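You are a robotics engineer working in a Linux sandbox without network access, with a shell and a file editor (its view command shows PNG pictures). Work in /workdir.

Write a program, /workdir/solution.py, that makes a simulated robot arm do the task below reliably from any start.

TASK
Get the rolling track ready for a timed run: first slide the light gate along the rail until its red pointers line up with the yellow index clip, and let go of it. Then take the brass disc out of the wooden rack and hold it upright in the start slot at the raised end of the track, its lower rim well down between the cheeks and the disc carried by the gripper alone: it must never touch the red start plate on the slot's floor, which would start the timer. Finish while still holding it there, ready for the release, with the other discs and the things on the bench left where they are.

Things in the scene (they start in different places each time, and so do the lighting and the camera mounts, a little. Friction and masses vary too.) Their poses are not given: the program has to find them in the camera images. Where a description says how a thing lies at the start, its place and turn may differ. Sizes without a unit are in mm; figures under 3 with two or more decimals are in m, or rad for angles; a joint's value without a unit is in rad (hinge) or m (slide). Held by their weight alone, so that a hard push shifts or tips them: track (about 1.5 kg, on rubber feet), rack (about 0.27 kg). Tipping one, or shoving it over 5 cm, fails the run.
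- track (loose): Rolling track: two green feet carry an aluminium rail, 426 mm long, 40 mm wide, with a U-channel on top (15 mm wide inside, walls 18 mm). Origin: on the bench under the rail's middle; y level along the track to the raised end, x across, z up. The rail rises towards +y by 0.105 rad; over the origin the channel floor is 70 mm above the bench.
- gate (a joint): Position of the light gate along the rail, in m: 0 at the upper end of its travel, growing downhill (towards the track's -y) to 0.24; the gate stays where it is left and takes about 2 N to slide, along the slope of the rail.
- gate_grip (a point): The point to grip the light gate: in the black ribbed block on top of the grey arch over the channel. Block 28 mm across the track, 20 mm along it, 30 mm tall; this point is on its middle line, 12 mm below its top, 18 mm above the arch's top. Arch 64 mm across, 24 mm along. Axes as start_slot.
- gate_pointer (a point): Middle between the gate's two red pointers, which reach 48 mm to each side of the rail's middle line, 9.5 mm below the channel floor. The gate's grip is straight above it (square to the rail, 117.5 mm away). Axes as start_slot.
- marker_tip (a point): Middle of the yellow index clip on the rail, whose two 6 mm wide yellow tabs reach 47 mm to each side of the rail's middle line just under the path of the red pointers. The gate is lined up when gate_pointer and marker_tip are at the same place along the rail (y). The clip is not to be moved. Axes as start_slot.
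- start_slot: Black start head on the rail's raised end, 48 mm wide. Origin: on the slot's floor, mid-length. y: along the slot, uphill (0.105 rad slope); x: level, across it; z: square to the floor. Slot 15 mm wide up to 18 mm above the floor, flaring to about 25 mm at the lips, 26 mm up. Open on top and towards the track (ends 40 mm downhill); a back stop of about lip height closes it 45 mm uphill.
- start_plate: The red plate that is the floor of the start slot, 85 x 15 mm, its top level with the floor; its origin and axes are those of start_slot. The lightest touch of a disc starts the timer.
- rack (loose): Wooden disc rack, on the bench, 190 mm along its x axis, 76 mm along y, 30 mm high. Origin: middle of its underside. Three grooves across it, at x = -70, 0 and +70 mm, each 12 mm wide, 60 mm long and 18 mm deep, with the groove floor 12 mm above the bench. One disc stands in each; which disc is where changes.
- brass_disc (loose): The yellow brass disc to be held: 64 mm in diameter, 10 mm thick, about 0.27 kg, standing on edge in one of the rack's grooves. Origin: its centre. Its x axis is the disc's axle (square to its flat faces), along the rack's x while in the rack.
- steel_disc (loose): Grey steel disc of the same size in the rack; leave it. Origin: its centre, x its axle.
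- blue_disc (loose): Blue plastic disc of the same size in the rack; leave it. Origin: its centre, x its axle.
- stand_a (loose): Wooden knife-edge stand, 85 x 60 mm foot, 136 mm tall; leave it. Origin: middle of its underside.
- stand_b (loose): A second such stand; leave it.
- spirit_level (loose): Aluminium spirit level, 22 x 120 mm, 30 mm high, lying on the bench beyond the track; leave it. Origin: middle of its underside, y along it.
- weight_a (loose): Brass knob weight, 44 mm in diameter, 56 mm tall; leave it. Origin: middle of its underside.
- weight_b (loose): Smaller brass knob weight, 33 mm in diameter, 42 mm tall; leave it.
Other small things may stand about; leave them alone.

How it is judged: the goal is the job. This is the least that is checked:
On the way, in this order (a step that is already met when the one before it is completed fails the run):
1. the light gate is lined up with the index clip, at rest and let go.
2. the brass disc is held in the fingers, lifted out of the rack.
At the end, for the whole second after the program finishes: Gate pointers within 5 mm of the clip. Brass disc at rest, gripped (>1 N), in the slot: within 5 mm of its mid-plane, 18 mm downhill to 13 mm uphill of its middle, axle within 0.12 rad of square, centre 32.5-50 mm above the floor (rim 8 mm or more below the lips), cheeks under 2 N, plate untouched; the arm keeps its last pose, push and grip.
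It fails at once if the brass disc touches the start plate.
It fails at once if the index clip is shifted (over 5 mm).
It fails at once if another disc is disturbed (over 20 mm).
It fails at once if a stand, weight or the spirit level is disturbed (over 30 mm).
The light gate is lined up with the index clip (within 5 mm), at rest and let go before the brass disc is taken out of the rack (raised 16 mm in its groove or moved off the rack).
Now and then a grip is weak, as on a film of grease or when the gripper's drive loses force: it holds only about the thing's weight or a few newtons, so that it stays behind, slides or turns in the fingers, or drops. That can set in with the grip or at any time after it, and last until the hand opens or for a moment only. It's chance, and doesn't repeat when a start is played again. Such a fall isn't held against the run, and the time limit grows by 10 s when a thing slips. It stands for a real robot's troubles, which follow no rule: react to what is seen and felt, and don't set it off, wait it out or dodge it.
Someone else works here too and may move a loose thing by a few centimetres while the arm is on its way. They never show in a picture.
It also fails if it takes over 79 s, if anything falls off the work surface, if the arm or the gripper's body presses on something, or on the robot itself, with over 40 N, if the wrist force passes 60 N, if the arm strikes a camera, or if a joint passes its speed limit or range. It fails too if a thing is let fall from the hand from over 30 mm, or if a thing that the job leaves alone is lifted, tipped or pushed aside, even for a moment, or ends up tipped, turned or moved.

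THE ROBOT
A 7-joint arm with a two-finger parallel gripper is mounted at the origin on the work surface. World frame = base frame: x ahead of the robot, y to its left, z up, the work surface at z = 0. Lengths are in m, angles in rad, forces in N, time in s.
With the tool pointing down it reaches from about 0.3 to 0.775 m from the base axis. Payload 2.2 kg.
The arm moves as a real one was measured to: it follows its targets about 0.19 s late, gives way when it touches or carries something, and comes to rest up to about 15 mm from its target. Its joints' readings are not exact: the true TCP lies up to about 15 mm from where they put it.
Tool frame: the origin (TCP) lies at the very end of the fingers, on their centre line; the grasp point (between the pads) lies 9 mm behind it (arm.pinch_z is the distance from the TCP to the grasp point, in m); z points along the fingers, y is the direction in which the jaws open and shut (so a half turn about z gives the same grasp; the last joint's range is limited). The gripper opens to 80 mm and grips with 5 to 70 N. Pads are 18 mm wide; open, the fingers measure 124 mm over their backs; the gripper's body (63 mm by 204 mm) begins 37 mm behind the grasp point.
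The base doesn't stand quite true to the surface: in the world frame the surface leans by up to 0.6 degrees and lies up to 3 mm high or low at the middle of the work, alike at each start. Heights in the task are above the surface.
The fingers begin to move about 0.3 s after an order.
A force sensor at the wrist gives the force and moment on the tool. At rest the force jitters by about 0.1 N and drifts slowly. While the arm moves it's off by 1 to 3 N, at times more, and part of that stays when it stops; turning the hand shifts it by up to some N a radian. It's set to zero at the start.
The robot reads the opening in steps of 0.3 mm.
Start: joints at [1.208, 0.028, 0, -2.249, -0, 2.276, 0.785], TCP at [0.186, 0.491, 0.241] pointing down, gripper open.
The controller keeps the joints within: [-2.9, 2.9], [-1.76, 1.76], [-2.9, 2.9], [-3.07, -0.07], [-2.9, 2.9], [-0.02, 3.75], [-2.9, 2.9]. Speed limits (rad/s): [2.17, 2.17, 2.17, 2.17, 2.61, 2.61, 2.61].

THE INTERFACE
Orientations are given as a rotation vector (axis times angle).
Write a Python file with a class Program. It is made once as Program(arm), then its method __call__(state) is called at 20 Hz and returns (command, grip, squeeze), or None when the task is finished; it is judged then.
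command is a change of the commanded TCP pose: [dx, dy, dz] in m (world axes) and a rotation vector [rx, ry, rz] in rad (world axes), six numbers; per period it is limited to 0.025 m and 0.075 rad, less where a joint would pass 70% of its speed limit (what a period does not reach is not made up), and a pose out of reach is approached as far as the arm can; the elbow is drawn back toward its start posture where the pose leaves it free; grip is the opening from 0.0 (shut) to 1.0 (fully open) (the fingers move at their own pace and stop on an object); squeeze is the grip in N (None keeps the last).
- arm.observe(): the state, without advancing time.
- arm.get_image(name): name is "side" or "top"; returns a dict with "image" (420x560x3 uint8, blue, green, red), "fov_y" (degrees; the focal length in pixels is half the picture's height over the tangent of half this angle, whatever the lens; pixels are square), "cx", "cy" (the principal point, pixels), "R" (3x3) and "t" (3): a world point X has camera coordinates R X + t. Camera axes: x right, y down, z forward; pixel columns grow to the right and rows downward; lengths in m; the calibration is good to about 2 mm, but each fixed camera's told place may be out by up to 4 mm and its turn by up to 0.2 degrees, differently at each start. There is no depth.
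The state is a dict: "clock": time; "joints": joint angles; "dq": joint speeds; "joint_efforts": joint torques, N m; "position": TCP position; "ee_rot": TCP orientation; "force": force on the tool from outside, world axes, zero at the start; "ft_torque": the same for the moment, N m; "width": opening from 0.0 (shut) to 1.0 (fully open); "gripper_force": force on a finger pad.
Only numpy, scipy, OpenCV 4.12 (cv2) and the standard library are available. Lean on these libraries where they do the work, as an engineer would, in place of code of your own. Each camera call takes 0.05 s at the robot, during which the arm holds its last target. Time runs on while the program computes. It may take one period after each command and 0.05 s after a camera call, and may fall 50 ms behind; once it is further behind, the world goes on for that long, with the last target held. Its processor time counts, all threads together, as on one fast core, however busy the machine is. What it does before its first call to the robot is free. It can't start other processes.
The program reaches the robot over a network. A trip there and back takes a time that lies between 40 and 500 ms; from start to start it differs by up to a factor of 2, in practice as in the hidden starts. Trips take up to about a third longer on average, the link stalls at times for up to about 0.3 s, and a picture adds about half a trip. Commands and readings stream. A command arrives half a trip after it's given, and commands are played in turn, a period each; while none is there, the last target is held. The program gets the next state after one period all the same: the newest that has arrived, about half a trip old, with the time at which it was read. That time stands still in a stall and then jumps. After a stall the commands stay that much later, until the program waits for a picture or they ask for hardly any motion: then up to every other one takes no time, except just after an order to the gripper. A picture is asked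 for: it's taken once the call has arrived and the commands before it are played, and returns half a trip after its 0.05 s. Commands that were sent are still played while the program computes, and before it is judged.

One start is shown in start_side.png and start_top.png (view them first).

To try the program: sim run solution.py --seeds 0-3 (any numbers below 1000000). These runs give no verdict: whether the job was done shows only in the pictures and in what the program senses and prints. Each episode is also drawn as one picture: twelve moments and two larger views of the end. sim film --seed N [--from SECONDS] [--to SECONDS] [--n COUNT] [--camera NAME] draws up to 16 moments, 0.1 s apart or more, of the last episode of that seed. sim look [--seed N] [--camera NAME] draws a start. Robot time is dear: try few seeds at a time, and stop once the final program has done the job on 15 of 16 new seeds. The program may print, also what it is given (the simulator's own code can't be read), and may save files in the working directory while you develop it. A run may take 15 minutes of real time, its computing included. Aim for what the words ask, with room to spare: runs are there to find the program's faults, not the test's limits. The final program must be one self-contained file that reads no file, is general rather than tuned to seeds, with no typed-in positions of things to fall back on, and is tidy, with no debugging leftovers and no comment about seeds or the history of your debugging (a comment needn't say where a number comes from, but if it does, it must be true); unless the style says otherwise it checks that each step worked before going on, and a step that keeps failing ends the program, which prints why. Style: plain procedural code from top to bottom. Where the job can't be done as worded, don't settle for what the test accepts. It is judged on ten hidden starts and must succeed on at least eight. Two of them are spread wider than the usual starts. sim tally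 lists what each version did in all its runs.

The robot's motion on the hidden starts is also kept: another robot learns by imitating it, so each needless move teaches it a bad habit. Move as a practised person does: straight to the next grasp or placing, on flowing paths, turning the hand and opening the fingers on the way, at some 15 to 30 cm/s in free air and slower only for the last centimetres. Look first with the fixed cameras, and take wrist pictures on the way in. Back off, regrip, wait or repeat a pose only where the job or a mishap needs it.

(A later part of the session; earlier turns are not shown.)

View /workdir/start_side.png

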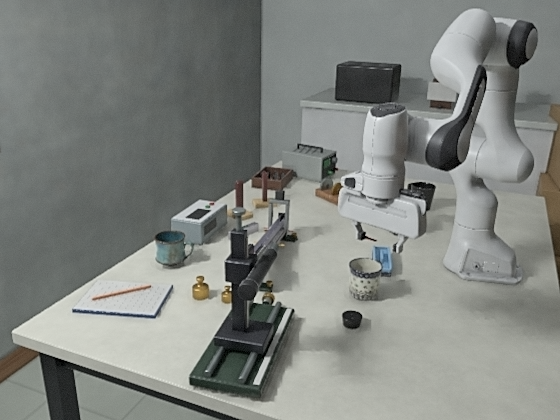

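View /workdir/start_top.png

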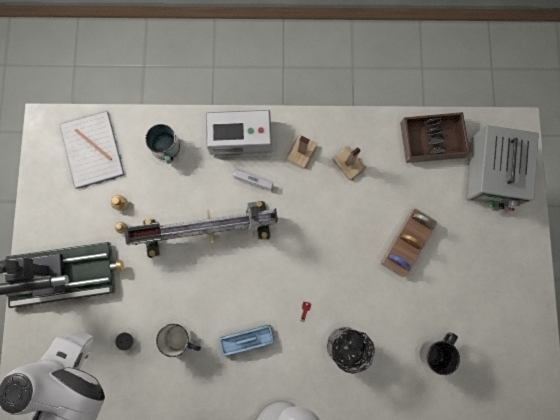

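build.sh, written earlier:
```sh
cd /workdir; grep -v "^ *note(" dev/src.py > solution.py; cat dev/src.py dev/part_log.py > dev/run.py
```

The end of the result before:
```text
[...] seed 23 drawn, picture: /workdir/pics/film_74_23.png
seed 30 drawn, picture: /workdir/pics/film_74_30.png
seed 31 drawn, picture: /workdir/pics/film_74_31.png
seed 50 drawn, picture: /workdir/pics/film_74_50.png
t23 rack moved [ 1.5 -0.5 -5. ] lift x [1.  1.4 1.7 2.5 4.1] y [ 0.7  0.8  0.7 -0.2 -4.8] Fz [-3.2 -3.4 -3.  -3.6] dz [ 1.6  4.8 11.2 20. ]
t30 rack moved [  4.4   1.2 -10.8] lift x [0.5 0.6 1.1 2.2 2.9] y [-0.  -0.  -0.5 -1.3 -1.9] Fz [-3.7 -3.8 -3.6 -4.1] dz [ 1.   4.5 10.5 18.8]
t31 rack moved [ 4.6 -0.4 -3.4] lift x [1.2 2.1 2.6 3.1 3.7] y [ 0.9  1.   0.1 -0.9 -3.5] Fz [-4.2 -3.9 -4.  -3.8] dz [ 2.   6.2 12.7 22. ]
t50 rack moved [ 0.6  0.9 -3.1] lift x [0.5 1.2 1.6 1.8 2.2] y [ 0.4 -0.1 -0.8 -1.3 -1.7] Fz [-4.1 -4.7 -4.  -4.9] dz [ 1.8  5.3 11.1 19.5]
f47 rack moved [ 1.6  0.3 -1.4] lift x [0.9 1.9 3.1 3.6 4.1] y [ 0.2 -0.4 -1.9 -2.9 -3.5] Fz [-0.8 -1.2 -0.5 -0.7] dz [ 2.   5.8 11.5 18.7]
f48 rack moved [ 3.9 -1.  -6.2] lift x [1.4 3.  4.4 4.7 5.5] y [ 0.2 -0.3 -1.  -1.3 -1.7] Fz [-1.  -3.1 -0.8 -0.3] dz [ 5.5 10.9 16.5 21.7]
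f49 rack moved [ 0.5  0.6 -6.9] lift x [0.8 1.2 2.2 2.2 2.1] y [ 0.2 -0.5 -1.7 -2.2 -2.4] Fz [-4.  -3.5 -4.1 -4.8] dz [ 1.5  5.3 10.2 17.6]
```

```bash
cd /workdir && wc -l dev/src.py && cat dev/src.py | head -430
```

```bash
cd /workdir && cat dev/src.py | tail -n +431
```

```bash
cd /workdir && cat dev/u.py dev/t7.py dev/t9.py dev/part_log.py dev/part_fault.py dev/dist.py dev/build.sh dev/tr.py; ls data; sim tally
```

```text
893 dev/src.py
"""Line the light gate up with the index clip, then hold the brass disc in the start slot.

The file runs from shapes through pictures and motion to the job; job() near the end lists the steps.
Functions that move the arm are generators, which yield one command per period.
"""
import itertools
from types import SimpleNamespace

import cv2
import numpy as np
from scipy.ndimage import convolve1d
from scipy.optimize import least_squares
from scipy.spatial.transform import Rotation

cv2.setNumThreads(1)
MM = 1e-3
PERIOD = 0.05
UP = np.array([0.0, 0.0, 1.0])


class Failure(Exception):
    """A step that cannot be done; its text says why."""


# ---------------------------------------------------------------- shapes
# A model is a list of (material, corners of a convex part), in painting order.
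# A track pose is (x, y, yaw, gate, clip), the last two measured up the rail from its middle;
# a rack pose is (x, y, yaw). Sizes that the task does not give were measured in pictures.

BENCH_LEAN = Rotation.from_rotvec([-0.0055, -0.005, 0]).as_matrix()  # the bench against the arm's base
BENCH_RISE = -0.0055
SLOPE = Rotation.from_euler("x", 0.105).as_matrix()
SLOT = 162.5  # the start slot's middle, in mm up the rail
GROOVES = (-0.07, 0.0, 0.07)
RING = [(np.cos(a), np.sin(a)) for a in np.arange(20) * np.pi / 10]
DISC = np.array([(x, 32 * c, 32 * s) for c, s in RING for x in (-5, 5)]) * MM


def box(xs, ys, zs):
    """The corners of a box whose faces are given in mm."""
    return np.array(list(itertools.product(xs, ys, zs))) * MM


def turn(yaw):
    c, s = np.cos(yaw), np.sin(yaw)
    return np.array([[c, -s, 0], [s, c, 0], [0, 0, 1]])


def on_bench(pose, points):
    """World places of points given in the frame of a thing that stands on the bench."""
    return (np.asarray(points) @ turn(pose[2]).T + [pose[0], pose[1], BENCH_RISE]) @ BENCH_LEAN.T


def on_rail(track, points):
    """World places of points given across, along and above the channel floor."""
    return on_bench(track, np.asarray(points) @ SLOPE.T + 0.070 * UP)


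def foot_parts(y, top):
    knobs = [("knob", np.array([(x + 8.3 * c, y + 8.3 * s, z) for c, s in RING for z in (18, 26)]) * MM)
             for x in (-46.7, 46.7)]
    return [("foot", box((-54.5, 54.5), (y - 17, y + 17), (2, 10))),
            ("foot", box((-19, 19), (y - 12, y + 12), (10, top)))] + knobs


FEET = foot_parts(164.6, 62) + foot_parts(-164.6, 28)
RAIL = [("stop", box((-16.5, 16.5), (-206, -202.5), (0, 28))),
        ("rail", box((-20, 20), (-202.5, 213), (-21.5, 0))),
        ("wall", box((7.5, 10.5), (-202.5, SLOT - 40), (0, 18))),
        ("channel", box((-7.5, 7.5), (-202.5, SLOT - 40), (0,))),
        ("stop", box((-7.5, 7.5), (-202.5, -191), (0, 18))),
        ("wall", box((-10.5, -7.5), (-202.5, SLOT - 40), (0, 18))),
        ("head", box((-23.2, 23.2), (SLOT - 40, SLOT + 52), (-1, 26))),
        ("plate", box((-7.5, 7.5), (SLOT - 40, SLOT + 45), (0,))),
        ("head", box((-23.2, -7.5), (SLOT - 40, SLOT + 45), (-1, 18))),
        ("trim", box((21.4, 23.2), (SLOT - 40, SLOT + 45), (26,))),
        ("trim", box((-23.2, -21.4), (SLOT - 40, SLOT + 45), (26,))),
        ("head", box((-23.2, 23.2), (SLOT + 45, SLOT + 52), (-1, 26)))]
TAB = box((20, 47), (-3, 3), (-17, -14))
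GATE_SIDE = [("pointer", box((33, 48), (-0.6, 0.6), (-10.5, -8.5))),
             ("arch", box((23, 32), (-12, 12), (-11, 90)))]
GATE_TOP = [("arch", box((-32, 32), (-12, 12), (80, 90))),
            ("label", box((15.5, 30.5), (-9, 9), (90,))),
            ("block", box((-14, 14), (-10, 10), (90, 120)))]


def track_model(track):
    """The track; without gate and clip if the pose leaves them out."""
    parts = RAIL
    if len(track) > 3:
        far = [("tab", TAB + [0, track[4], 0])] + [(m, v + [0, track[3], 0]) for m, v in GATE_SIDE]
        near = [(m, v * [-1, 1, 1]) for m, v in far]
        parts = far + RAIL + near + [(m, v + [0, track[3], 0]) for m, v in GATE_TOP]
    return [(m, on_bench(track, v)) for m, v in FEET] + [(m, on_rail(track, v)) for m, v in parts]


def rack_model(rack, discs):
    """The rack, with the named discs standing in its grooves."""
    parts = [("wood", box((-95, 95), (-38, 38), (0, 30)))]
    for material, x in zip(discs, GROOVES):
        parts.append((material, np.maximum(DISC + [x, 0, 0.044], [-1, -1, 0.030])))
    return [(m, on_bench(rack, v)) for m, v in parts]


def arm_frames(joints):
    """The frames of the seven joints and of the tool, from the arm's link dimensions."""
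    frame, frames = np.eye(4), []
    for a, d, twist, q in zip((0, 0, 0, 0.0825, -0.0825, 0, 0.088, 0),
                              (0.333, 0, 0.316, 0, 0.384, 0, 0, 0.2192),
                              np.pi / 2 * np.array([0, -1, 1, 1, -1, 1, 1, 0]),
                              np.r_[joints, -np.pi / 4]):
        ct, st, c, s = np.cos(twist), np.sin(twist), np.cos(q), np.sin(q)
        frame = frame @ [[c, -s, 0, a], [s * ct, c * ct, -st, -d * st], [s * st, c * st, ct, d * ct], [0, 0, 0, 1]]
        frames.append(frame)
    return frames


# ---------------------------------------------------------------- pictures
# Things are found by drawing their models and comparing the drawing with the picture,
# in brightness, redness and yellowness, with slow changes such as shadows filtered out.

PAINT = dict(bench=(165, 165, 165), foot=(55, 62, 56), knob=(85, 135, 170), rail=(152, 152, 152),
             channel=(128, 126, 125), wall=(145, 143, 143), head=(65, 65, 65), trim=(170, 170, 170),
             plate=(55, 52, 95), stop=(60, 60, 60), tab=(95, 160, 172), pointer=(70, 65, 160),
             arch=(135, 133, 133), label=(100, 112, 96), block=(80, 80, 80), wood=(72, 95, 130),
             brass=(60, 125, 155), steel=(140, 138, 138), blue=(165, 100, 85))
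MATERIALS = list(PAINT)
CHANNELS = np.float32([[0.114, 0.587, 0.299], [0, -2, 2], [-1.6, 1, 0.6]])
COLOURS = np.float32(list(PAINT.values())) @ CHANNELS.T
COLOURS -= COLOURS[0]
FINE = 4  # drawing samples per pixel, each way


def make_view(shot, joints):
    """A picture with its camera, and which of its pixels the arm leaves clear."""
    image = shot["image"]
    view = SimpleNamespace(image=cv2.transform(np.float32(image), CHANNELS), R=shot["R"], t=shot["t"],
                           focal=len(image) / 2 / np.tan(np.radians(shot["fov_y"]) / 2),
                           centre=np.array([shot["cx"], shot["cy"]]), clear=np.ones(image.shape[:2], np.uint8))
    frames = arm_frames(joints)
    view.tool = frames[7]
    # Each piece of the arm is a rod from a point in one frame to a point in another.
    for i, a, j, b, radius in ((1, (0, 0, 0), 2, (0, 0, 0), 0.09), (3, (0, 0, -0.06), 3, (0, 0, 0.06), 0.08),
                               (3, (0, 0, 0), 4, (0, 0, -0.2), 0.075), (4, (0, 0.04, -0.2), 4, (0, 0.08, 0), 0.06),
                               (4, (0, 0.08, 0), 4, (0, 0, 0), 0.063), (5, (0, 0, 0), 6, (0, 0, 0), 0.063),
                               (7, (0, 0, -0.27), 7, (0, 0, -0.12), 0.056),
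                               (7, (0, -0.075, -0.08), 7, (0, 0.075, -0.08), 0.05),
                               (7, (0, -0.035, -0.02), 7, (0, 0.035, -0.02), 0.03)):
        ends = np.array([frames[i] @ [*a, 1], frames[j] @ [*b, 1]])[:, :3]
        depth = (ends @ view.R[2] + view.t[2]).min()
        cv2.line(view.clear, *np.int32(project(view, ends)).tolist(), 0, int(2 * radius * view.focal / depth) + 4)
    return view


def project(view, points):
    seen = points @ view.R.T + view.t
    return seen[..., :2] / seen[..., 2:] * view.focal + view.centre


def unproject(view, pixel, z):
    """The point at height z that a pixel shows."""
    eye = -view.R.T @ view.t
    ray = view.R.T @ np.r_[(pixel - view.centre) / view.focal, 1]
    return eye + ray * (z - eye[2]) / ray[2]


def window(view, parts, margin):
    """Corners of the part of the picture that holds a model."""
    pixels = project(view, np.vstack([v for _, v in parts]))
    size = np.array(view.clear.shape[::-1])
    low = np.clip(pixels.min(0) - margin, 0, size - 4).astype(int)
    return low, np.clip(pixels.max(0) + margin + 1, low + 4, size).astype(int)


def cut(image, low, high):
    return image[low[1]:high[1], low[0]:high[0]]


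def draw(view, parts, low, high):
    """The material at each sample of a window."""
    labels = np.zeros((high - low)[::-1] * FINE, np.uint8)
    for material, corners in parts:
        outline = np.rint(((project(view, corners) - low + 0.5) * FINE - 0.5) * 16).astype(np.int32)
        cv2.fillConvexPoly(labels, cv2.convexHull(outline), MATERIALS.index(material), cv2.LINE_8, 4)
    return labels


def shrink(image, factor=FINE):
    return cv2.resize(image, None, fx=1 / factor, fy=1 / factor, interpolation=cv2.INTER_AREA)


def paint(labels, colours):
    table = np.zeros((3, 256), np.float32)
    table[:, :len(colours)] = colours.T
    return cv2.merge([shrink(cv2.LUT(labels, row)) for row in table])


def detail(image, blur):
    """An image without its noise and without its slow changes."""
    return cv2.GaussianBlur(image, (0, 0), blur) - cv2.GaussianBlur(image, (0, 0), 3 * blur)


def match(view, parts, margin, weights=(1, 1, 1), scale=1):
    """Slide the drawing of a model over the picture: best pixel shift, and its correlation."""
    low, high = window(view, parts, margin + 5)
    a, b = window(view, parts, 5)
    seen = detail(shrink(cut(view.image, low, high), scale), 0.9) * np.float32(weights)
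    drawn = detail(shrink(paint(draw(view, parts, a, b), COLOURS), scale), 0.9) * np.float32(weights)
    clear = shrink(np.float32(cut(view.clear, low, high)), scale)
    seen *= clear[..., None]
    power = (drawn ** 2).sum(2)
    correlate = lambda image, template: cv2.matchTemplate(image, template, cv2.TM_CCORR)
    scores = sum(map(correlate, cv2.split(seen), cv2.split(drawn)))
    scores /= np.sqrt((correlate((seen ** 2).sum(2), np.float32(power > 2)) + 0.1 * power.sum())
                      * (correlate(clear, power) + 0.1 * power.sum()))
    _, score, _, at = cv2.minMaxLoc(scores)
    return low + scale * np.array(at) - a, score


def search(view, model, pose, yaws, margin, weights=(1, 1, 1)):
    """Rough pose of a thing on the bench, within margin pixels of a pose."""
    poses = [np.r_[pose[:2], yaw, pose[3:]] for yaw in yaws]
    found = [match(view, model(p), margin, weights, 2) for p in poses]
    best = np.argmax([score for _, score in found])
    middle = np.r_[pose[:2], 0.04]
    poses[best][:2] = unproject(view, project(view, middle) + found[best][0], middle[2])[:2]
    return poses[best]


def likeness(view, models, weights=(1, 1, 1)):
    """How well each of several models, which cover about the same place, explains the picture."""
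    low, high = window(view, models[0], 8)
    seen = detail(cut(view.image, low, high), 1.1) * np.float32(weights)
    clear = cut(view.clear, low, high) > 0
    drawn = [(detail(paint(draw(view, parts, low, high), COLOURS), 1.1) * np.float32(weights))[clear] for parts in models]
    return np.array([(d * seen[clear]).sum() / (np.linalg.norm(d) + 1) for d in drawn])


def refine(view, model, pose, steps, rounds=6):
    """Fit a pose to a fraction of a pixel, and the materials' colours with it.

    steps holds a small change for each number of the pose; those with a zero stay as they are.
    Returns the pose and the correlation of drawing and picture.
    """
    pose = np.array(pose, float)
    steps = np.diag(steps)[np.flatnonzero(steps)]
    low, high = window(view, model(pose), 9)
    seen = detail(cut(view.image, low, high), 0.9)
    for count in range(rounds):
        labels = draw(view, model(pose), low, high)
        if count % 3 == 0:
            near = cv2.dilate(labels, np.ones((4 * FINE, 4 * FINE)))[::FINE, ::FINE]
            used = (near > 0) & (cut(view.clear, low, high) > 0)
            if used.sum() < 40:
                return pose, 0.0
            shown = np.flatnonzero(np.bincount(labels.ravel()))[1:]
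            cover = np.stack([detail(shrink(np.float32(labels == i)), 0.9)[used] for i in shown], 1)
            colours = COLOURS.copy()
            colours[shown] += np.linalg.solve(cover.T @ cover + 0.3 * np.eye(len(shown)),
                                              cover.T @ (seen[used] - cover @ COLOURS[shown]))
            drawing = lambda p, c=colours: detail(paint(draw(view, model(p), low, high), c), 0.9)[used].ravel()
            slopes = np.stack([drawing(pose + step) - drawing(pose - step) for step in steps], 1) / 2
        misfit = (seen - detail(paint(labels, colours), 0.9))[used].ravel()
        trusted = slopes.T / (1 + (misfit / 8) ** 2)
        change = np.linalg.solve(trusted @ slopes + 30 * np.eye(len(steps)), trusted @ misfit)
        pose += np.clip(1.2 * change, -3, 3) @ steps
        if abs(change).max() < 0.1:
            break
    drawn, seen = drawing(pose, COLOURS), seen[used].ravel()
    return pose, drawn @ seen / (np.linalg.norm(drawn) * np.linalg.norm(seen) + 1)


def silhouette(view, parts):
    """Which pixels a model covers."""
    mask = np.zeros_like(view.clear)
    for _, corners in parts:
        cv2.fillConvexPoly(mask, cv2.convexHull(np.int32(project(view, corners) + 0.5)), 1)
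    return mask > 0


def displacement(view, parts, margin, weights=(1, 1, 1)):
    """How many pixels a thing is seen from where its model is drawn, and how well it matches there."""
    shift, _ = match(view, parts, margin, weights)
    pixel = (parts[0][1][0] @ view.R[2] + view.t[2]) / view.focal * view.R[:2]
    return refine(view, lambda s: [(m, v + s @ pixel) for m, v in parts], shift, [0.5, 0.5], 3)


TRACK_STEPS = [MM, MM, 0.005, MM, MM]
RACK_STEPS = [MM, MM, 0.012]
COLOURFUL = (0.4, 1, 1)  # channel weights that favour colour over brightness
RAIL_PLACES = np.arange(-0.18, 0.11, 0.006)


def find_track(top, clip=None):
    """The track's pose, with gate and clip; the clip is looked for unless it is given."""
    track = np.r_[unproject(top, top.centre, 0)[:2], 0]
    track = search(top, track_model, track, np.arange(-0.8, 0.81, 0.07), 600)
    track = search(top, track_model, track, track[2] + np.arange(-0.06, 0.061, 0.02), 10)
    track, _ = refine(top, track_model, track, TRACK_STEPS[:3], 3)
    models = [track_model(np.r_[track, y, y]) for y in RAIL_PLACES]
    gate = RAIL_PLACES[likeness(top, models, (1, 0.5, 0)).argmax()]
    steps = TRACK_STEPS[:4] + [MM if clip is None else 0]
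    if clip is None:
        places = RAIL_PLACES[(abs(RAIL_PLACES - gate) > 0.02) & (RAIL_PLACES > -0.13)]  # clear of the brass knobs
        clip = places[likeness(top, [track_model(np.r_[track, gate, y]) for y in places], (0, 0, 1)).argmax()]
    track, score = refine(top, track_model, np.r_[track, gate, clip], steps, 9)
    note('find track', track*1e3, round(float(score),2))
    if score < 0.45:
        raise Failure("the track is not to be seen")
    return track


def find_rack(top):
    """The rack's pose and which disc belongs in which groove; None if it is not seen."""
    rack = np.r_[unproject(top, top.centre, 0)[:2], 0]
    filled = lambda pose: rack_model(pose, ["steel"] * 3)
    rack = search(top, filled, rack, np.arange(-1.5, 1.6, 0.13), 600, COLOURFUL)
    rack = search(top, filled, rack, rack[2] + np.arange(-0.1, 0.11, 0.05), 10, COLOURFUL)
    orders = list(itertools.permutations(["brass", "steel", "blue"]))
    discs = orders[likeness(top, [rack_model(rack, order) for order in orders], (0, 1, 1)).argmax()]
    rack, score = refine(top, lambda pose: rack_model(pose, discs), rack, RACK_STEPS)
    note('find rack', rack*1e3, discs, round(float(score),2))
    return (rack, discs) if score > 0.4 else None


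def brassiness(view):
    """Per pixel, from 0 to 1: how much more it looks like brass than like wood or anything grey."""
    blue, green, red = cv2.split(cv2.transform(view.image, np.linalg.inv(CHANNELS)))
    return np.clip(4 * (green - blue - 0.6 * abs(red - green)) / (abs(green) + 2), 0, 1)


def brass_in_groove(view, rack, discs):
    parts = rack_model(rack, discs)
    disc = silhouette(view, [parts[1 + discs.index("brass")]]) & (view.clear > 0)
    wood = silhouette(view, parts[:1]) & ~silhouette(view, parts[1:]) & (view.clear > 0)
    if disc.sum() < 20 or wood.sum() < 20:
        return False
    brass = brassiness(view)
    note('brass %.2f'%(brass[disc].mean() - np.median(brass[wood])))
    return brass[disc].mean() - np.median(brass[wood]) > 0.12


def find_drop(side, centre, yaw):
    """How far below the given centre the held disc hangs, going by its lower rim; None if it is not seen."""
    angles = np.linspace(-1, 1, 41)
    outward = np.c_[np.sin(angles), np.cos(angles)]
    outline = project(side, centre + DISC @ turn(yaw).T)
    fade = 12 / np.ptp(outline[:, 0])  # blur makes the colour end inside the rim, more so when seen edge on
    rim = outline[(outline @ outward.T).argmax(0)] - fade * outward
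    down = project(side, centre - MM * UP) - project(side, centre)
    drops = np.arange(-12, 40, 0.5)
    brass = brassiness(side)
    sample = lambda pixels: cv2.remap(brass, np.float32(pixels), None, cv2.INTER_LINEAR)
    edges = np.zeros(len(drops))
    for across in np.arange(-2.5, 2.6, 0.5):
        pixels = rim + drops[:, None, None] * down + [across, 0]
        fall = np.mean([sample(pixels - k * outward) - sample(pixels + k * outward) for k in (0.7, 1.4)], (0, 2))
        edges = np.maximum(edges, fall)
    note('drop', drops[edges.argmax()], round(float(edges.max()),2))
    return drops[edges.argmax()] * MM if edges.max() > 0.15 else None


CAP_HEIGHT = 0.284  # the dark round cap on the wrist lies this far up the tool's axis
CAP_RADIUS = 0.032


def find_cap(top):
    """How far the wrist's cap is seen from where the joints put it; None if not found."""
    middle = top.tool[:3, 3] - CAP_HEIGHT * top.tool[:3, 2]
    angles = np.linspace(0, 2 * np.pi, 64, endpoint=False)
    spokes = np.outer(np.cos(angles), top.tool[:3, 0]) + np.outer(np.sin(angles), top.tool[:3, 1])
    ring = lambda radius: project(top, middle + radius * spokes)
    brightness = np.ascontiguousarray(top.image[..., 0])
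    sample = lambda pixels: cv2.remap(brightness, np.float32(pixels), None, cv2.INTER_LINEAR)
    shifts = np.array(list(itertools.product(range(-14, 15), repeat=2)))[:, None]
    rise = sample(ring(CAP_RADIUS + 4 * MM) + shifts) - sample(ring(CAP_RADIUS - 4 * MM) + shifts)
    shift = shifts[np.clip(rise, -20, 40).mean(1).argmax(), 0]
    rays = np.stack([ring(CAP_RADIUS + r) for r in np.linspace(-7 * MM, 7 * MM, 29)], 1) + shift
    rise = cv2.GaussianBlur(np.diff(sample(rays), axis=1), (7, 1), 0)
    edge = ((rays[:, 1:] + rays[:, :-1]) / 2)[np.arange(len(rays)), rise.argmax(1)]
    outward = ring(CAP_RADIUS) - ring(0)
    outward /= np.linalg.norm(outward, axis=1, keepdims=True)
    fit = least_squares(lambda p: ((ring(p[2] * MM) + p[:2] - edge) * outward).sum(1)[rise.max(1) > 3],
                        [*shift, CAP_RADIUS / MM], loss="cauchy", f_scale=0.4)
    if (abs(fit.fun) < 0.8).sum() < 24 or abs(fit.x[2] * MM - CAP_RADIUS) > 2.5 * MM:
        return None
    return unproject(top, project(top, middle) + fit.x[:2], middle[2]) - middle


# ---------------------------------------------------------------- motion
# A hand pose is (x, y, z, yaw): the fingertips, pointing down, and the direction of the jaws.

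FAST, SLOW, CREEP = 0.27, 0.09, 0.04  # m/s
TURN_RATE = 1.3  # rad/s, of the last joint
SAG = 0.006  # the fingertips are this much lower than the joints say (measured by touch)
LEAN = np.array([-0.0049, 0.006, 0])  # and this far outward and sideways of straight below the cap (likewise)
SOFTNESS = 2.0 * MM  # the arm gives way by this much per newton
NOWHERE = np.zeros((3, 3))

robot = SimpleNamespace()


def wake(arm, state):
    robot.arm = arm
    robot.states = [state]  # the latest few
    robot.shifts = []  # what find_cap has found
    robot.shift = np.zeros(3)
    robot.aims = [hand()]  # the latest few poses asked for
    robot.sent = hand() - misreading(hand())
    robot.trim = np.zeros(4)  # added to the aim, against friction
    robot.load = np.zeros(3)  # the force that the hand is expected to bear
    robot.opening, robot.squeeze = 1.0, 20.0
    steer(np.eye(3))


def azimuth(place):
    return np.arctan2(place[1], place[0])


def lean(place):
    """LEAN in world axes, for a hand at this place."""
    return turn(azimuth(place)) @ LEAN


def misreading(place):
    """The true pose of the hand, as the top camera has it, less the pose that the joints give."""
    return np.r_[robot.shift + lean(place) - SAG * UP, 0]


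def hand():
```

```text
    """The measured pose of the hand."""
    state = robot.states[-1]
    jaws = Rotation.from_rotvec(state["ee_rot"]).apply([0, 1, 0])
    return np.r_[state["position"], np.arctan2(jaws[1], jaws[0])] + misreading(state["position"])


def aim():
    """The pose last asked for."""
    return robot.aims[-1]


def miss():
    """How far the hand is from its aim."""
    return (hand() - aim())[:3]


def hand_speed():
    first, last = robot.states[-4:][0], robot.states[-1]
    span = last["clock"] - first["clock"]
    return np.linalg.norm(last["position"] - first["position"]) / span if span > 0 else np.inf


def force():
    """The force on the hand, a little smoothed."""
    return np.mean([state["force"] for state in robot.states[-3:]], 0)


def gap():
    """The distance between the pads."""
    return robot.states[-1]["width"] * 0.080


def pinch():
    return robot.states[-1]["gripper_force"]


def fingers(opening, squeeze=None):
    """Set the gap and the grip force that the next commands ask for."""
    robot.opening, robot.squeeze = opening / 0.080, squeeze or robot.squeeze


def steer(firm, soft=NOWHERE, rest_force=np.zeros(3)):
    """Choose the directions in which position is held, and those in which the hand yields to force."""
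    robot.firm, robot.soft, robot.rest_force = firm, soft, rest_force


def step(pose):
    """One period's command towards a pose.

    The arm runs late, so its error is taken against the nearest of the latest aims. That error is
    trimmed out, except while the hand travels fast across the bench: then the trim fades.
    """
    robot.aims = robot.aims[-13:] + [pose]
    aims = np.array(robot.aims)
    if np.linalg.norm(np.diff(aims[:, :2], axis=0), axis=1).max() < 0.125 * PERIOD:
        errors = np.linspace(aims[:-1], aims[1:], 5).reshape(-1, 4) - hand()
        error = errors[np.linalg.norm(errors[:, :3], axis=1).argmin(), :3]
        robot.trim[:3] += 0.04 * robot.firm @ np.clip(error, -4 * MM, 4 * MM)
        robot.trim[3] += 0.03 * errors[abs(errors[:, 3]).argmin(), 3]
    else:
        robot.trim *= 0.93
    push = robot.soft @ (force() - robot.rest_force)
    robot.trim[:3] += 0.06 * SOFTNESS * push * np.clip(np.linalg.norm(push) - 0.5, 0, 1)
    change = pose - misreading(pose) + robot.trim - np.r_[SOFTNESS * robot.load, 0] - robot.sent
    change[:3] *= min(1, 1.3 * FAST * PERIOD / (np.linalg.norm(change[:3]) + 1e-9))
    robot.sent += change
    return np.r_[change[:3], 0, 0, change[3]], robot.opening, robot.squeeze


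def move(*legs, blend=0.5, stop=None):
    """Flow through (place, yaw, speed) legs with rounded corners. False if stop() cut it short."""
    poses, times = [aim()], [0.0]
    for place, yaw, speed in legs:
        poses.append(np.r_[place, yaw])
        change = poses[-1] - poses[-2]
        twist = change[3] - azimuth(poses[-1]) + azimuth(poses[-2])
        times.append(times[-1] + max(np.linalg.norm(change[:3]) / speed, abs(twist) / TURN_RATE, PERIOD))
    half = round(blend / PERIOD / 2)
    ticks = np.arange(1 - half, times[-1] / PERIOD + half + 1) * PERIOD
    path = np.stack([np.interp(ticks, times, column) for column in np.transpose(poses)], 1)
    kernel = np.hanning(2 * half + 3)[1:-1]
    for pose in convolve1d(path, kernel / kernel.sum(), axis=0, mode="nearest"):
        if stop and stop():
            return False
        yield step(pose)
    return True


def wait(seconds, until=None):
    """Hold the aim for a time, or until something is so. True if it came to be."""
    for _ in range(round(seconds / PERIOD)):
        if until and until():
            return True
        yield step(aim())
    return False


def descend(*legs, limit=4.5):
    """Go down the last stretch, feeling for obstacles. False if one was met or the hand fell short."""
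    free = force()
    blocked = lambda: (force() - free)[2] > limit
    if (yield from move(*legs, blend=0.3, stop=blocked)):
        if (yield from wait(2, lambda: blocked() or np.linalg.norm(miss()) < 6 * MM)):
            return not blocked()
    return False


def look(camera):
    shot = robot.arm.get_image(camera)
    robot.states = robot.states[-9:] + [robot.arm.observe()]
    robot.aims = robot.aims[-1:]  # the arm has caught up meanwhile
    return make_view(shot, robot.states[-1]["joints"])


def locate_hand(top):
    """Bring the joints' reckoning into line with the top camera."""
    shift = find_cap(top)
    if shift is not None:
        robot.shifts.append(shift)
        robot.shift = np.mean(robot.shifts, 0)
    note('cap', None if shift is None else shift[:2]*1e3, 'miss', miss()*1e3, 'v %.0f'%(hand_speed()*1e3))


# ---------------------------------------------------------------- the job

TRIES = 4
OPEN = 0.048  # a gap that clears the gate's block, and the brass disc as well as its neighbours
BLOCK = 0.0207  # the gap at which both pads touch the gate's leaning block
PLAY = 0.0025
CRUISE = 0.275  # fingertip height at which the disc clears the gate and the side camera sees it well
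DISC_WEIGHT = 2.65
GRIP_DEPTH = 2 * MM  # fingertips below the disc's centre
SLOT_HOLD = np.array([0, SLOT - 2, 40.5]) * MM  # where the disc's centre is to be held

scene = SimpleNamespace()


def track_axes():
    """Unit vectors across, up along, and square to the rail."""
    return on_rail(scene.track, np.eye(3)) - on_rail(scene.track, np.zeros(3))


def groove_place():
    """The brass disc's centre when it stands in its groove."""
    return on_bench(scene.rack, [GROOVES[scene.discs.index("brass")], 0, 0.044])


def look_from_side():
    side = look("side")
    side.centre += scene.side_shift
    return side


def look_on_arrival():
    """Both pictures, taken as the hand comes to rest."""
    yield from wait(0.15)
    side, top = look_from_side(), look("top")
    locate_hand(top)
    return side, top


def track_has_moved(top):
    shift, score = displacement(top, track_model(scene.track), 25)
    note('track shift', shift, round(float(score),2))
    return np.linalg.norm(shift) > 0.8 or score < 0.35


def rack_has_moved(side):
    side.clear[silhouette(side, track_model(scene.track))] = 0
    shift, score = displacement(side, rack_model(scene.rack, scene.discs), 15, COLOURFUL)
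    note('rack shift', shift, round(float(score),2))
    return np.linalg.norm(shift / [1.9, 1.4]) > 1 or score < 0.3


def step_aside(place):
    """Rise, move out of the top camera's way, and look."""
    here = aim()
    yield from move((np.r_[here[:2], max(here[2], 0.22)], here[3], 0.2), (np.r_[place, CRUISE], here[3], FAST))
    yield from wait(0.15)
    return look("top")


def find_track_again():
    note('AGAIN track')
    x, y, _ = aim()[:3] - 0.27 * track_axes()[0]
    top = yield from step_aside([max(x, np.sqrt(max(0.33 ** 2 - y ** 2, 0.2 ** 2))), y])
    scene.track = find_track(top, scene.track[4])


def find_rack_again():
    """Returns the picture in which it was found."""
    note('AGAIN rack')
    top = yield from step_aside([0.45, scene.rack[1] + 0.33])
    found = find_rack(top)
    if not found:
        raise Failure("the rack is not to be seen")
    scene.rack, scene.discs = found
    return top


def slide_gate():
    """Take the gate, slide it to the clip and let go. False if something went amiss on the way.

    The jaws close along the rail and leave a little play. Clamped, the tall gate would pass the
    arm's sideways errors on to the track and rock it.
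    """
    along = track_axes()[1]
    yaw = scene.track[2] - np.pi / 2
    grip, goal = (on_rail(scene.track, [0, y, 0.108]) - robot.arm.pinch_z * UP for y in scene.track[3:])
    here = aim()
    legs = [(grip + 0.05 * UP, yaw, FAST)]
    if here[2] < 0.2:
        legs[:0] = [(np.r_[here[:2], 0.19], here[3], FAST), (np.r_[0.3 * here[:2] + 0.7 * grip[:2], 0.225], yaw, FAST)]
    fingers(OPEN, 15)
    yield from move(*legs)
    yield from wait(0.3)
    top = look("top")
    locate_hand(top)
    if track_has_moved(top) or not (yield from descend((grip, yaw, SLOW))):
        return False

    free = force()
    fingers(BLOCK + PLAY)
    steer(NOWHERE)
    closed = lambda: gap() < BLOCK + PLAY + 1.5 * MM
    slid = yield from wait(2, closed)
    note('gate grip', gap()*1e3, pinch(), miss()*1e3, force()-free)
    if slid:
        way = along * np.sign((goal - grip) @ along)
        goal += PLAY / 2 * way
        brake = goal - min(0.01, np.linalg.norm(goal - grip) / 2) * way
        robot.load, robot.trim[:3] = -2.5 * way, 0
        steer(2 * np.outer(along, along))
        jammed = lambda: np.linalg.norm(force() - free) > 12
        arrived = lambda: abs(miss() @ along) < 1.2 * MM and hand_speed() < 0.01
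        slid = ((yield from move((brake, yaw, 0.12), (goal, yaw, CREEP), blend=0.4, stop=jammed))
                and (yield from wait(4, arrived)))
        note('slid', slid, 'miss', track_axes()@miss()*1e3, force()-free, gap()*1e3)

    fingers(OPEN)
    robot.load, robot.trim[:3] = np.zeros(3), 0
    steer(NOWHERE)
    yield from wait(PERIOD)
    if slid:
        scene.track[3] = scene.track[4]
        scene.rack, scene.discs = find_rack(look("top")) or (scene.rack, scene.discs)  # while the fingers open
    if not (yield from wait(2, lambda: gap() > BLOCK + PLAY + 3 * MM)):
        raise Failure("the fingers do not open")
    steer(np.eye(3))
    return slid


def go_over_groove():
    """Bring the hand over the brass disc's groove, following the rack if it is moved. Returns both pictures."""
    for _ in range(TRIES):
        here, groove, yaw = aim(), groove_place(), scene.rack[2]
        way = (groove - here[:3]) * [1, 1, 0]
        legs = [(groove + (0.09 if holds_disc() else 0.06) * UP, yaw, 0.2)]
        if np.linalg.norm(way) > 0.02 and holds_disc():
            legs[:0] = [(np.r_[here[:2], CRUISE], here[3], FAST), (np.r_[groove[:2], CRUISE - 0.03], yaw, FAST)]
        elif np.linalg.norm(way) > 0.02:
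            legs[:0] = [(np.r_[here[:2], max(here[2], min(here[2] + 0.055, 0.235))], here[3], 0.16),
                        (groove + 0.13 * UP, yaw, FAST)]
        yield from move(*legs)
        side, top = yield from look_on_arrival()
        if not rack_has_moved(side):
            return side, top
        yield from find_rack_again()
    raise Failure("the rack is never where it was last seen")


def gate_is_lined_up(top):
    if track_has_moved(top):
        scene.track = find_track(top, scene.track[4])
    else:
        scene.track, _ = refine(top, track_model, scene.track, TRACK_STEPS[:4] + [0])
    note('gate err %.1f'%((scene.track[3]-scene.track[4])*1e3))
    return abs(scene.track[3] - scene.track[4]) < 3 * MM


def holds_disc():
    return abs(gap() - 0.010) < 2.5 * MM


def holds_disc_firmly():
    return holds_disc() and max(state["gripper_force"] for state in robot.states[-3:]) > 15


def grip_disc():
    """Close the fingers on the disc in its groove. False if that gave no firm hold."""
    disc = groove_place()
    scene.empty_force = force()
    if not (yield from descend((disc - GRIP_DEPTH * UP, scene.rack[2], SLOW))):
        note('BLOCKED', miss()*1e3)
        return False
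    fingers(0, 60)
    firm = yield from wait(1.6, lambda: holds_disc() and pinch() > 30)
    scene.hang = (hand()[:3] - disc)[2]  # the disc's centre below the fingertips
    robot.trim[:2] *= -0.5  # on the way up the joints' friction acts the other way
    note('disc grip', firm, gap()*1e3, pinch(), miss()*1e3, force(), robot.trim*1e3)
    return firm


def disc_stays_behind():
    """The hand is rising from the rack without the disc's weight."""
    risen = hand()[2] - scene.hang - groove_place()[2]
    return 5 * MM < risen < 0.03 and (force() - scene.empty_force)[2] > -0.45 * DISC_WEIGHT


def slot_hold():
    """Where the fingertips must be for the disc's lower rim to hang midway between the cheeks."""
    place = on_rail(scene.track, SLOT_HOLD) + scene.hang * UP
    return place - lean(place) * (scene.hang + 0.025) / CAP_HEIGHT


def carry_over_slot():
    """Carry the disc over the gate to above the slot. False if the grip gives way."""
    here, yaw = aim(), scene.track[2]
    over = np.r_[slot_hold()[:2], CRUISE]
    legs = [(over, yaw, FAST)]
    if here[2] < 0.2:
        midway = np.r_[0.6 * here[:2] + 0.4 * over[:2], CRUISE - 0.015]
        legs[:0] = [(here[:3] + 0.04 * UP, here[3], 0.07), (np.r_[here[:2], 0.2], here[3], FAST),
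                    (midway, (here[3] + yaw) / 2, FAST)]
    robot.load = -DISC_WEIGHT * UP
    return (yield from move(*legs, stop=lambda: disc_stays_behind() or not holds_disc_firmly()))


def seen_drop(side):
    """How far the disc has slid down in the fingers; None if it is not seen."""
    fingertips = side.tool[:3, 3] + misreading(hand())[:3]
    return find_drop(side, fingertips - scene.hang * UP, hand()[3])


def disc_hangs_well(side):
    """Check the disc's height in the fingers, and allow for a small slip that has come to a stop."""
    drop = seen_drop(side)
    if drop is not None and abs(drop) >= 4 * MM:
        again = seen_drop(look_from_side())
        if again is None or again - drop > 3 * MM or scene.hang + again > 18 * MM:
            return False
        scene.hang += (drop + again) / 2
    return holds_disc_firmly()


def lower_into_slot():
    """Lower the disc between the cheeks, yielding if it meets one. False if it does not come to hang free."""
    hold, yaw, across = slot_hold(), scene.track[2], track_axes()[0]
    free = force()
    steer(np.eye(3), np.outer(across, across), free)
    push = lambda: force() - free
    calm = lambda: (np.linalg.norm(miss()) < 4 * MM and hand_speed() < 0.006
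                    and abs(push() @ across) < 1.1 and push()[2] < 1.5)
    hangs = ((yield from descend((hold + 0.06 * UP, yaw, 0.18), (hold + 0.028 * UP, yaw, SLOW), (hold, yaw, CREEP)))
             and (yield from wait(5, lambda: calm() or not holds_disc())))
    note('in slot', hangs, miss()*1e3, push(), gap()*1e3, pinch())
    steer(np.eye(3))
    return hangs


def place_disc():
    """Bring the gripped disc into the slot, following the track if it is moved. False if the grip fails."""
    for _ in range(TRIES):
        if not (yield from carry_over_slot()):
            return False
        side, top = yield from look_on_arrival()
        if not track_has_moved(top):
            if not disc_hangs_well(side):
                return False
            hangs = yield from lower_into_slot()
            hangs = hangs and not track_has_moved(look("top"))
            if not holds_disc():
                raise Failure("the disc fell from the fingers into the start slot")
            if hangs:
                return True
        yield from find_track_again()
    raise Failure("the disc does not go freely into the slot")


def put_disc_back():
    """Stand a badly held disc in its groove again."""
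    note('PUT BACK')
    yaw, lifted = scene.rack[2], aim()[2] > 0.12
    if lifted:
        side, _ = yield from go_over_groove()
        scene.hang += seen_drop(side) or 0
    if not holds_disc():
        return
    stand = groove_place() + scene.hang * UP
    robot.load = np.zeros(3)
    steer(np.diag([2, 2, 0]))
    yield from descend((stand + min(0.025, aim()[2] - stand[2]) * UP, yaw, SLOW), (stand, yaw, CREEP), limit=5.5)
    if lifted:
        yield from wait(3, lambda: miss()[2] < 7 * MM)  # on the groove's edge, it drops in as the hand centres
    note('stood', miss()*1e3, force())
    steer(np.eye(3))
    if miss()[2] > 0.035:
        raise Failure("the disc does not go back into its groove")


def get_ready_for_new_grip():
    """After a failed grip, have the disc in its groove and the open hand ready to close on it."""
    note('RECOVER', hand()*1e3, gap()*1e3, pinch())
    if holds_disc():
        yield from put_disc_back()
    stood = holds_disc()
    fingers(0.024 if stood else OPEN)
    robot.load = np.zeros(3)
    if stood:
        yield from wait(2, lambda: gap() > 0.02)
        return
    side, _ = yield from go_over_groove()
    if not brass_in_groove(side, scene.rack, scene.discs):
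        top = yield from find_rack_again()
        if not brass_in_groove(top, scene.rack, scene.discs):
            raise Failure("the brass disc slipped from the fingers and no longer stands in the rack")
        yield from go_over_groove()


def job():
    # Find everything, and line the side camera up with the top one by way of the track.
    top, side = look("top"), look("side")
    scene.track = find_track(top)
    found = find_rack(top)
    if not found:
        raise Failure("the rack is not to be seen")
    scene.rack, scene.discs = found
    scene.side_shift, _ = displacement(side, track_model(scene.track), 7)

    # Slide the gate to the clip. It is checked from over the rack, where the arm no longer hides it.
    for _ in range(TRIES):
        if (yield from slide_gate()):
            _, top = yield from go_over_groove()
            if gate_is_lined_up(top):
                break
        else:
            yield from find_track_again()
    else:
        raise Failure("the gate could not be lined up with the clip")

    # Take the brass disc and hold it in the slot.
    for _ in range(TRIES):
        if (yield from grip_disc()) and (yield from place_disc()):
            print("Ready: the gate is at the clip and the brass disc is held in the start slot.")
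            return
        yield from get_ready_for_new_grip()
    raise Failure("the brass disc could not be gripped firmly")


class Program:
    def __init__(self, arm):
        self.arm, self.steps = arm, None

    def __call__(self, state):
        if self.steps is None:
            wake(self.arm, state)
            self.steps = job()
        robot.states = robot.states[-9:] + [state]
        try:
            return next(self.steps, None)
        except Failure as why:
            print("Stopped:", why)
            return None
```

```text
import cv2,pickle,numpy as np
def load(i): return pickle.load(open('/workdir/data/g%02d.pkl'%i,'rb'))
def foc(c): return 210/np.tan(np.radians(c['fov_y'])/2)
def proj(c,X):
    P=np.asarray(X)@c['R'].T+c['t']; return P[...,:2]/P[...,2:]*foc(c)+[c['cx'],c['cy']]
def back(c,uv,z):
    o=-c['R'].T@c['t']; d=c['R'].T@np.array([(uv[0]-c['cx'])/foc(c),(uv[1]-c['cy'])/foc(c),1]); return o+d*(z-o[2])/d[2]
def crop(im,uv,w,h,s):
    M=np.array([[s,0,w*s/2-uv[0]*s],[0,s,h*s/2-uv[1]*s]],float)
    return cv2.warpAffine(im,M,(w*s,h*s),flags=cv2.INTER_CUBIC)
def grid(L,n):
    L=list(L)
    while len(L)%n: L.append(L[0]*0)
    return np.vstack([np.hstack(L[i:i+n]) for i in range(0,len(L),n)])
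from scipy.spatial.transform import Rotation as Rot
from scipy.optimize import least_squares
np.set_printoptions(precision=2,suppress=True,linewidth=200)
def lp(p,i): return pickle.load(open('/workdir/data/%s%02d.pkl'%(p,i),'rb'))
def fk(q):
    T=np.eye(4)
    for a,d,al,t in zip([0,0,0,.0825,-.0825,0,.088],[.333,0,.316,0,.384,0,.107+.1122],np.pi/2*np.array([0,-1,1,1,-1,1,1]),q-np.r_[np.zeros(6),np.pi/4]):
        ca,sa,c,s=np.cos(al),np.sin(al),np.cos(t),np.sin(t)
        T=T@np.array([[c,-s,0,a],[s*ca,c*ca,-sa,-d*sa],[s*sa,c*sa,ca,d*ca],[0,0,0,1]])
    return T
def samp(im,uv):
    uv=np.asarray(uv,np.float32); sh=uv.shape[:-1]; uv=uv.reshape(-1,sh[-1],2)
    return cv2.remap(im,uv,None,cv2.INTER_LINEAR,borderMode=cv2.BORDER_REPLICATE).reshape(sh+im.shape[2:])
from u import *
import sys; sys.path.insert(0,'/workdir')
from solution import *
def case(pre,i):
    D=lp(pre,i); P=[(c,st,k) for n,c,st,k in D['pics'] if n=='side']; c,st,k=P[-2]; v=make_view(c,st['joints']); v.centre+=D['scene']['side_shift']
    s,a,h,_,_=D['log'][:k+9][-1]; hang=D['scene']['hang']-{22:.0015,41:.008}.get(i,0); cen=st['position']+(h[:3]-s['position'])-hang*UP
    return D,c,v,cen,h[3],make_view(P[0][0],P[0][1]['joints'])
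CASES=[('s',i) for i in (22,23,24,28,29,30,31,32)]+[('f',i) for i in (40,41,43,44,45,46)]
if __name__=='__main__':
  L=[]
  for pre,i in CASES[:1]+CASES[3:]:
    D,c,v,cen,yaw,v0=case(pre,i); uv=project(v,cen); o=np.int32((project(v,cen+DISC@turn(yaw).T)-uv+[20,22])*8)
    for im in (c['image'],cv2.merge([np.uint8(brassiness(v)*255)]*3)):
        im=crop(im,uv,40,44,8); cv2.polylines(im,[cv2.convexHull(o)],True,(0,255,0)); L.append(im)
    print(i,find_drop(v,cen,yaw))
  cv2.imwrite('/tmp/a.png',grid(L,6))
  L=[]
  D=lp('f',42); c=[c for n,c,st,k in D['pics'] if n=='top'][-1]; L.append(crop(c['image'],proj(c,[*D['scene']['rack'][:2],0]),120,120,5))
  c=[c for n,c,st,k in D['pics'] if n=='side'][-1]; L.append(crop(c['image'],proj(c,[*D['scene']['rack'][:2],0]),120,120,5)); cv2.imwrite('/tmp/b.png',grid(L,2))
from t7 import *
C=[(i,case(p,i)) for p,i in [('r',i) for i in (12,13,14,15,16,17,18,19,20,21,25,26,27)]+CASES]
R=[]
for i,(D,c,v,cen,yaw,v0) in C:
    w=np.ptp(project(v,cen+DISC@turn(yaw).T)[:,0]); R.append((i,w,find_drop(v,cen,yaw)*1e3))
R=np.array(sorted(R,key=lambda r:r[1])); print(R.T)


import pickle
class Spy:
    def __init__(s,arm): s.arm=arm; s.pics=[]; s.log=[]; s.notes=[]; s.pinch_z=arm.pinch_z
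    def get_image(s,n):
        c=s.arm.get_image(n); s.pics.append((n,c,s.arm.observe(),len(s.log))); return c
    def observe(s): return s.arm.observe()
_P=Program
def note(*a):
    np.set_printoptions(precision=1,suppress=True,linewidth=200)
    print('%.1f'%robot.states[-1]['clock'],*a)
class Program:
    def __init__(s,arm): s.spy=Spy(arm); s.p=_P(s.spy)
    def __call__(s,st):
        try: r=s.p(st)
        except Exception:
            import traceback; print(traceback.format_exc()); r=None
        if r is not None: s.spy.log.append((st,aim(),hand(),robot.trim.copy(),r[1]))
        else:
            for n in ('top','side'): s.spy.get_image(n)
            k='%06d'%(abs(s.spy.pics[0][1]['t'][0])*1e7%1e6)
            pickle.dump(dict(log=s.spy.log,pics=s.spy.pics,scene=dict(vars(scene)) if 'scene' in globals() else None),open('/workdir/data/k%s.pkl'%k,'wb')); print('KEY',k)
        return r

_L=Program
_g,_o,_s=grip_disc,go_over_groove,slide_gate
F=SimpleNamespace(z=None,done=False,t=None)
def grip_disc():
    r=yield from _g()
    if F.z is None: F.z=robot.states[-1]['position'][2]
    if FAULT=='track2' and not F.done: F.done=True; scene.track[:3]+=[.02,-.025,.06]
    return r
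def go_over_groove():
    if FAULT=='rack' and not F.done: F.done=True; scene.rack[:3]+=[.01,-.025,.1]
    return (yield from _o())
def slide_gate():
    if FAULT=='track' and not F.done: F.done=True; scene.track[:3]+=[-.02,.025,-.08]
    return (yield from _s())
class Program:
    def __init__(s,arm): s.p=_L(arm)
    def __call__(s,st):
        rise=dict(behind=.03,small=.000,large=.0022).get(FAULT)
        act=rise is not None and F.z is not None and not F.done
        if act:
            if F.t is None: F.t=st['clock']
            if st['position'][2]-F.z>rise+.0005 or (FAULT=='small' and st['clock']-F.t>.15): F.done=True; F.t=st['clock']
        if rise is not None and F.t is not None and st['clock']-F.t<1.2: st=dict(st,gripper_force=60.)
        if FAULT=='weak' and F.z is not None and not F.done and st['position'][2]>.2:
            F.t=1
        if FAULT=='weak' and F.t and not F.done:
            st=dict(st,gripper_force=min(st['gripper_force'],4.)); F.done=st['width']>.2
        r=s.p(st)
        if act and r is not None: r=(r[0],.0118/.08,r[2])
        return r
from u import *
import sys; sys.path.insert(0,'/workdir')
from solution import *
np.set_printoptions(precision=1)
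for a in sys.argv[1:]:
    D=lp(a[0],int(a[1:])); S=D['scene']; T=[make_view(c,st['joints']) for n,c,st,k in D['pics'] if n=='top']
    m=lambda p:[x for x in rack_model(p,S['discs']) if x[0]!='brass']
    r0,r1=(refine(v,m,S['rack'],RACK_STEPS,9)[0] for v in (T[0],T[-1]))
    L=D['log']; k=[i for i,l in enumerate(L) if l[4]==0][0]; R=turn(S['rack'][2]); z0=L[k+16][2][2]
    up=[l for l in L[k+14:k+50] if l[2][2]<z0+.022]
    print(a,'rack moved',(r1-r0)*1e3,'lift x',np.array([((l[2]-l[1])[:3]@R)[0] for l in up[-9::2]])*1e3,'y',np.array([((l[2]-l[1])[:3]@R)[1] for l in up[-9::2]])*1e3,'Fz',np.array([l[0]['force'][2]-L[k+5][0]['force'][2] for l in up[-7::2]]),'dz',np.array([l[2][2]-z0 for l in up[-7::2]])*1e3)
cd /workdir; grep -v "^ *note(" dev/src.py > solution.py; cat dev/src.py dev/part_log.py > dev/run.py
from u import *
import sys
np.set_printoptions(precision=1)
L=lp(sys.argv[1],int(sys.argv[2]))['log']; a,b,n=map(float,sys.argv[3:6])
for k,(st,aim,h,trim,g) in enumerate(L):
    if a<=st['clock']<=b and k%n==0: print('%.2f'%st['clock'],aim*1e3,(h-aim)*1e3,'trim',trim*1e3,'F',st['force'],'w %.1f gf %.1f'%(st['width']*80,st['gripper_force']))
c00.pkl
c01.pkl
c02.pkl
c03.pkl
c04.pkl
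c05.pkl
c06.pkl
c07.pkl
f40.pkl
f41.pkl
f42.pkl
f43.pkl
f44.pkl
f45.pkl
f46.pkl
f47.pkl
f48.pkl
f49.pkl
g00.pkl
g01.pkl
g02.pkl
g03.pkl
g04.pkl
g05.pkl
g06.pkl
g07.pkl
g08.pkl
g09.pkl
g10.pkl
g11.pkl
g12.pkl
g13.pkl
g14.pkl
g15.pkl
p00.pkl
p01.pkl
p02.pkl
r08.pkl
r09.pkl
r10.pkl
r11.pkl
r12.pkl
r13.pkl
r14.pkl
r15.pkl
r16.pkl
r17.pkl
r18.pkl
r19.pkl
r20.pkl
r21.pkl
r22.pkl
r23.pkl
r24.pkl
r25.pkl
r26.pkl
r27.pkl
s22.pkl
s23.pkl
s24.pkl
s28.pkl
s29.pkl
s30.pkl
s31.pkl
s32.pkl
t23.pkl
t30.pkl
t31.pkl
t50.pkl
versions 1-9: 52 runs
version 10, dev/run.py: 8 runs, on seeds 22-24,28-32; peak wrist force 5 N, highest fall 0 mm, largest shift of a thing to be left alone 6 mm
version 11, dev/f_behind.py: 1 runs, on seeds 40; peak wrist force 4 N, highest fall 5 mm, largest shift of a thing to be left alone 7 mm
version 12, dev/f_small.py: 1 runs, on seeds 41; peak wrist force 4 N, highest fall 0 mm, largest shift of a thing to be left alone 4 mm
version 13, dev/f_large.py: 1 runs, on seeds 42; peak wrist force 4 N, highest fall 9 mm, largest shift of a thing to be left alone 2 mm
version 14, dev/f_weak.py: 1 runs, on seeds 43; peak wrist force 10 N, highest fall 0 mm, largest shift of a thing to be left alone 7 mm
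version 15, dev/f_rack.py: 1 runs, on seeds 44; peak wrist force 5 N, highest fall 0 mm, largest shift of a thing to be left alone 7 mm
version 16, dev/f_track.py: 1 runs, on seeds 45; peak wrist force 4 N, highest fall 0 mm, largest shift of a thing to be left alone 4 mm
version 17, dev/f_track2.py: 1 runs, on seeds 46; peak wrist force 4 N, highest fall 0 mm, largest shift of a thing to be left alone 5 mm
version 18, dev/f_behind.py: 1 runs, on seeds 47; peak wrist force 14 N, highest fall 0 mm, largest shift of a thing to be left alone 2 mm
version 19, dev/f_large.py: 1 runs, on seeds 48; peak wrist force 8 N, highest fall 0 mm, largest shift of a thing to be left alone 4 mm
version 20, dev/f_weak.py: 1 runs, on seeds 49; peak wrist force 14 N, highest fall 0 mm, largest shift of a thing to be left alone 1 mm
version 21, dev/run.py: 4 runs, on seeds 23,30-31,50; peak wrist force 4 N, highest fall 0 mm, largest shift of a thing to be left alone 5 mm
The program as it stands hasn't run.
```

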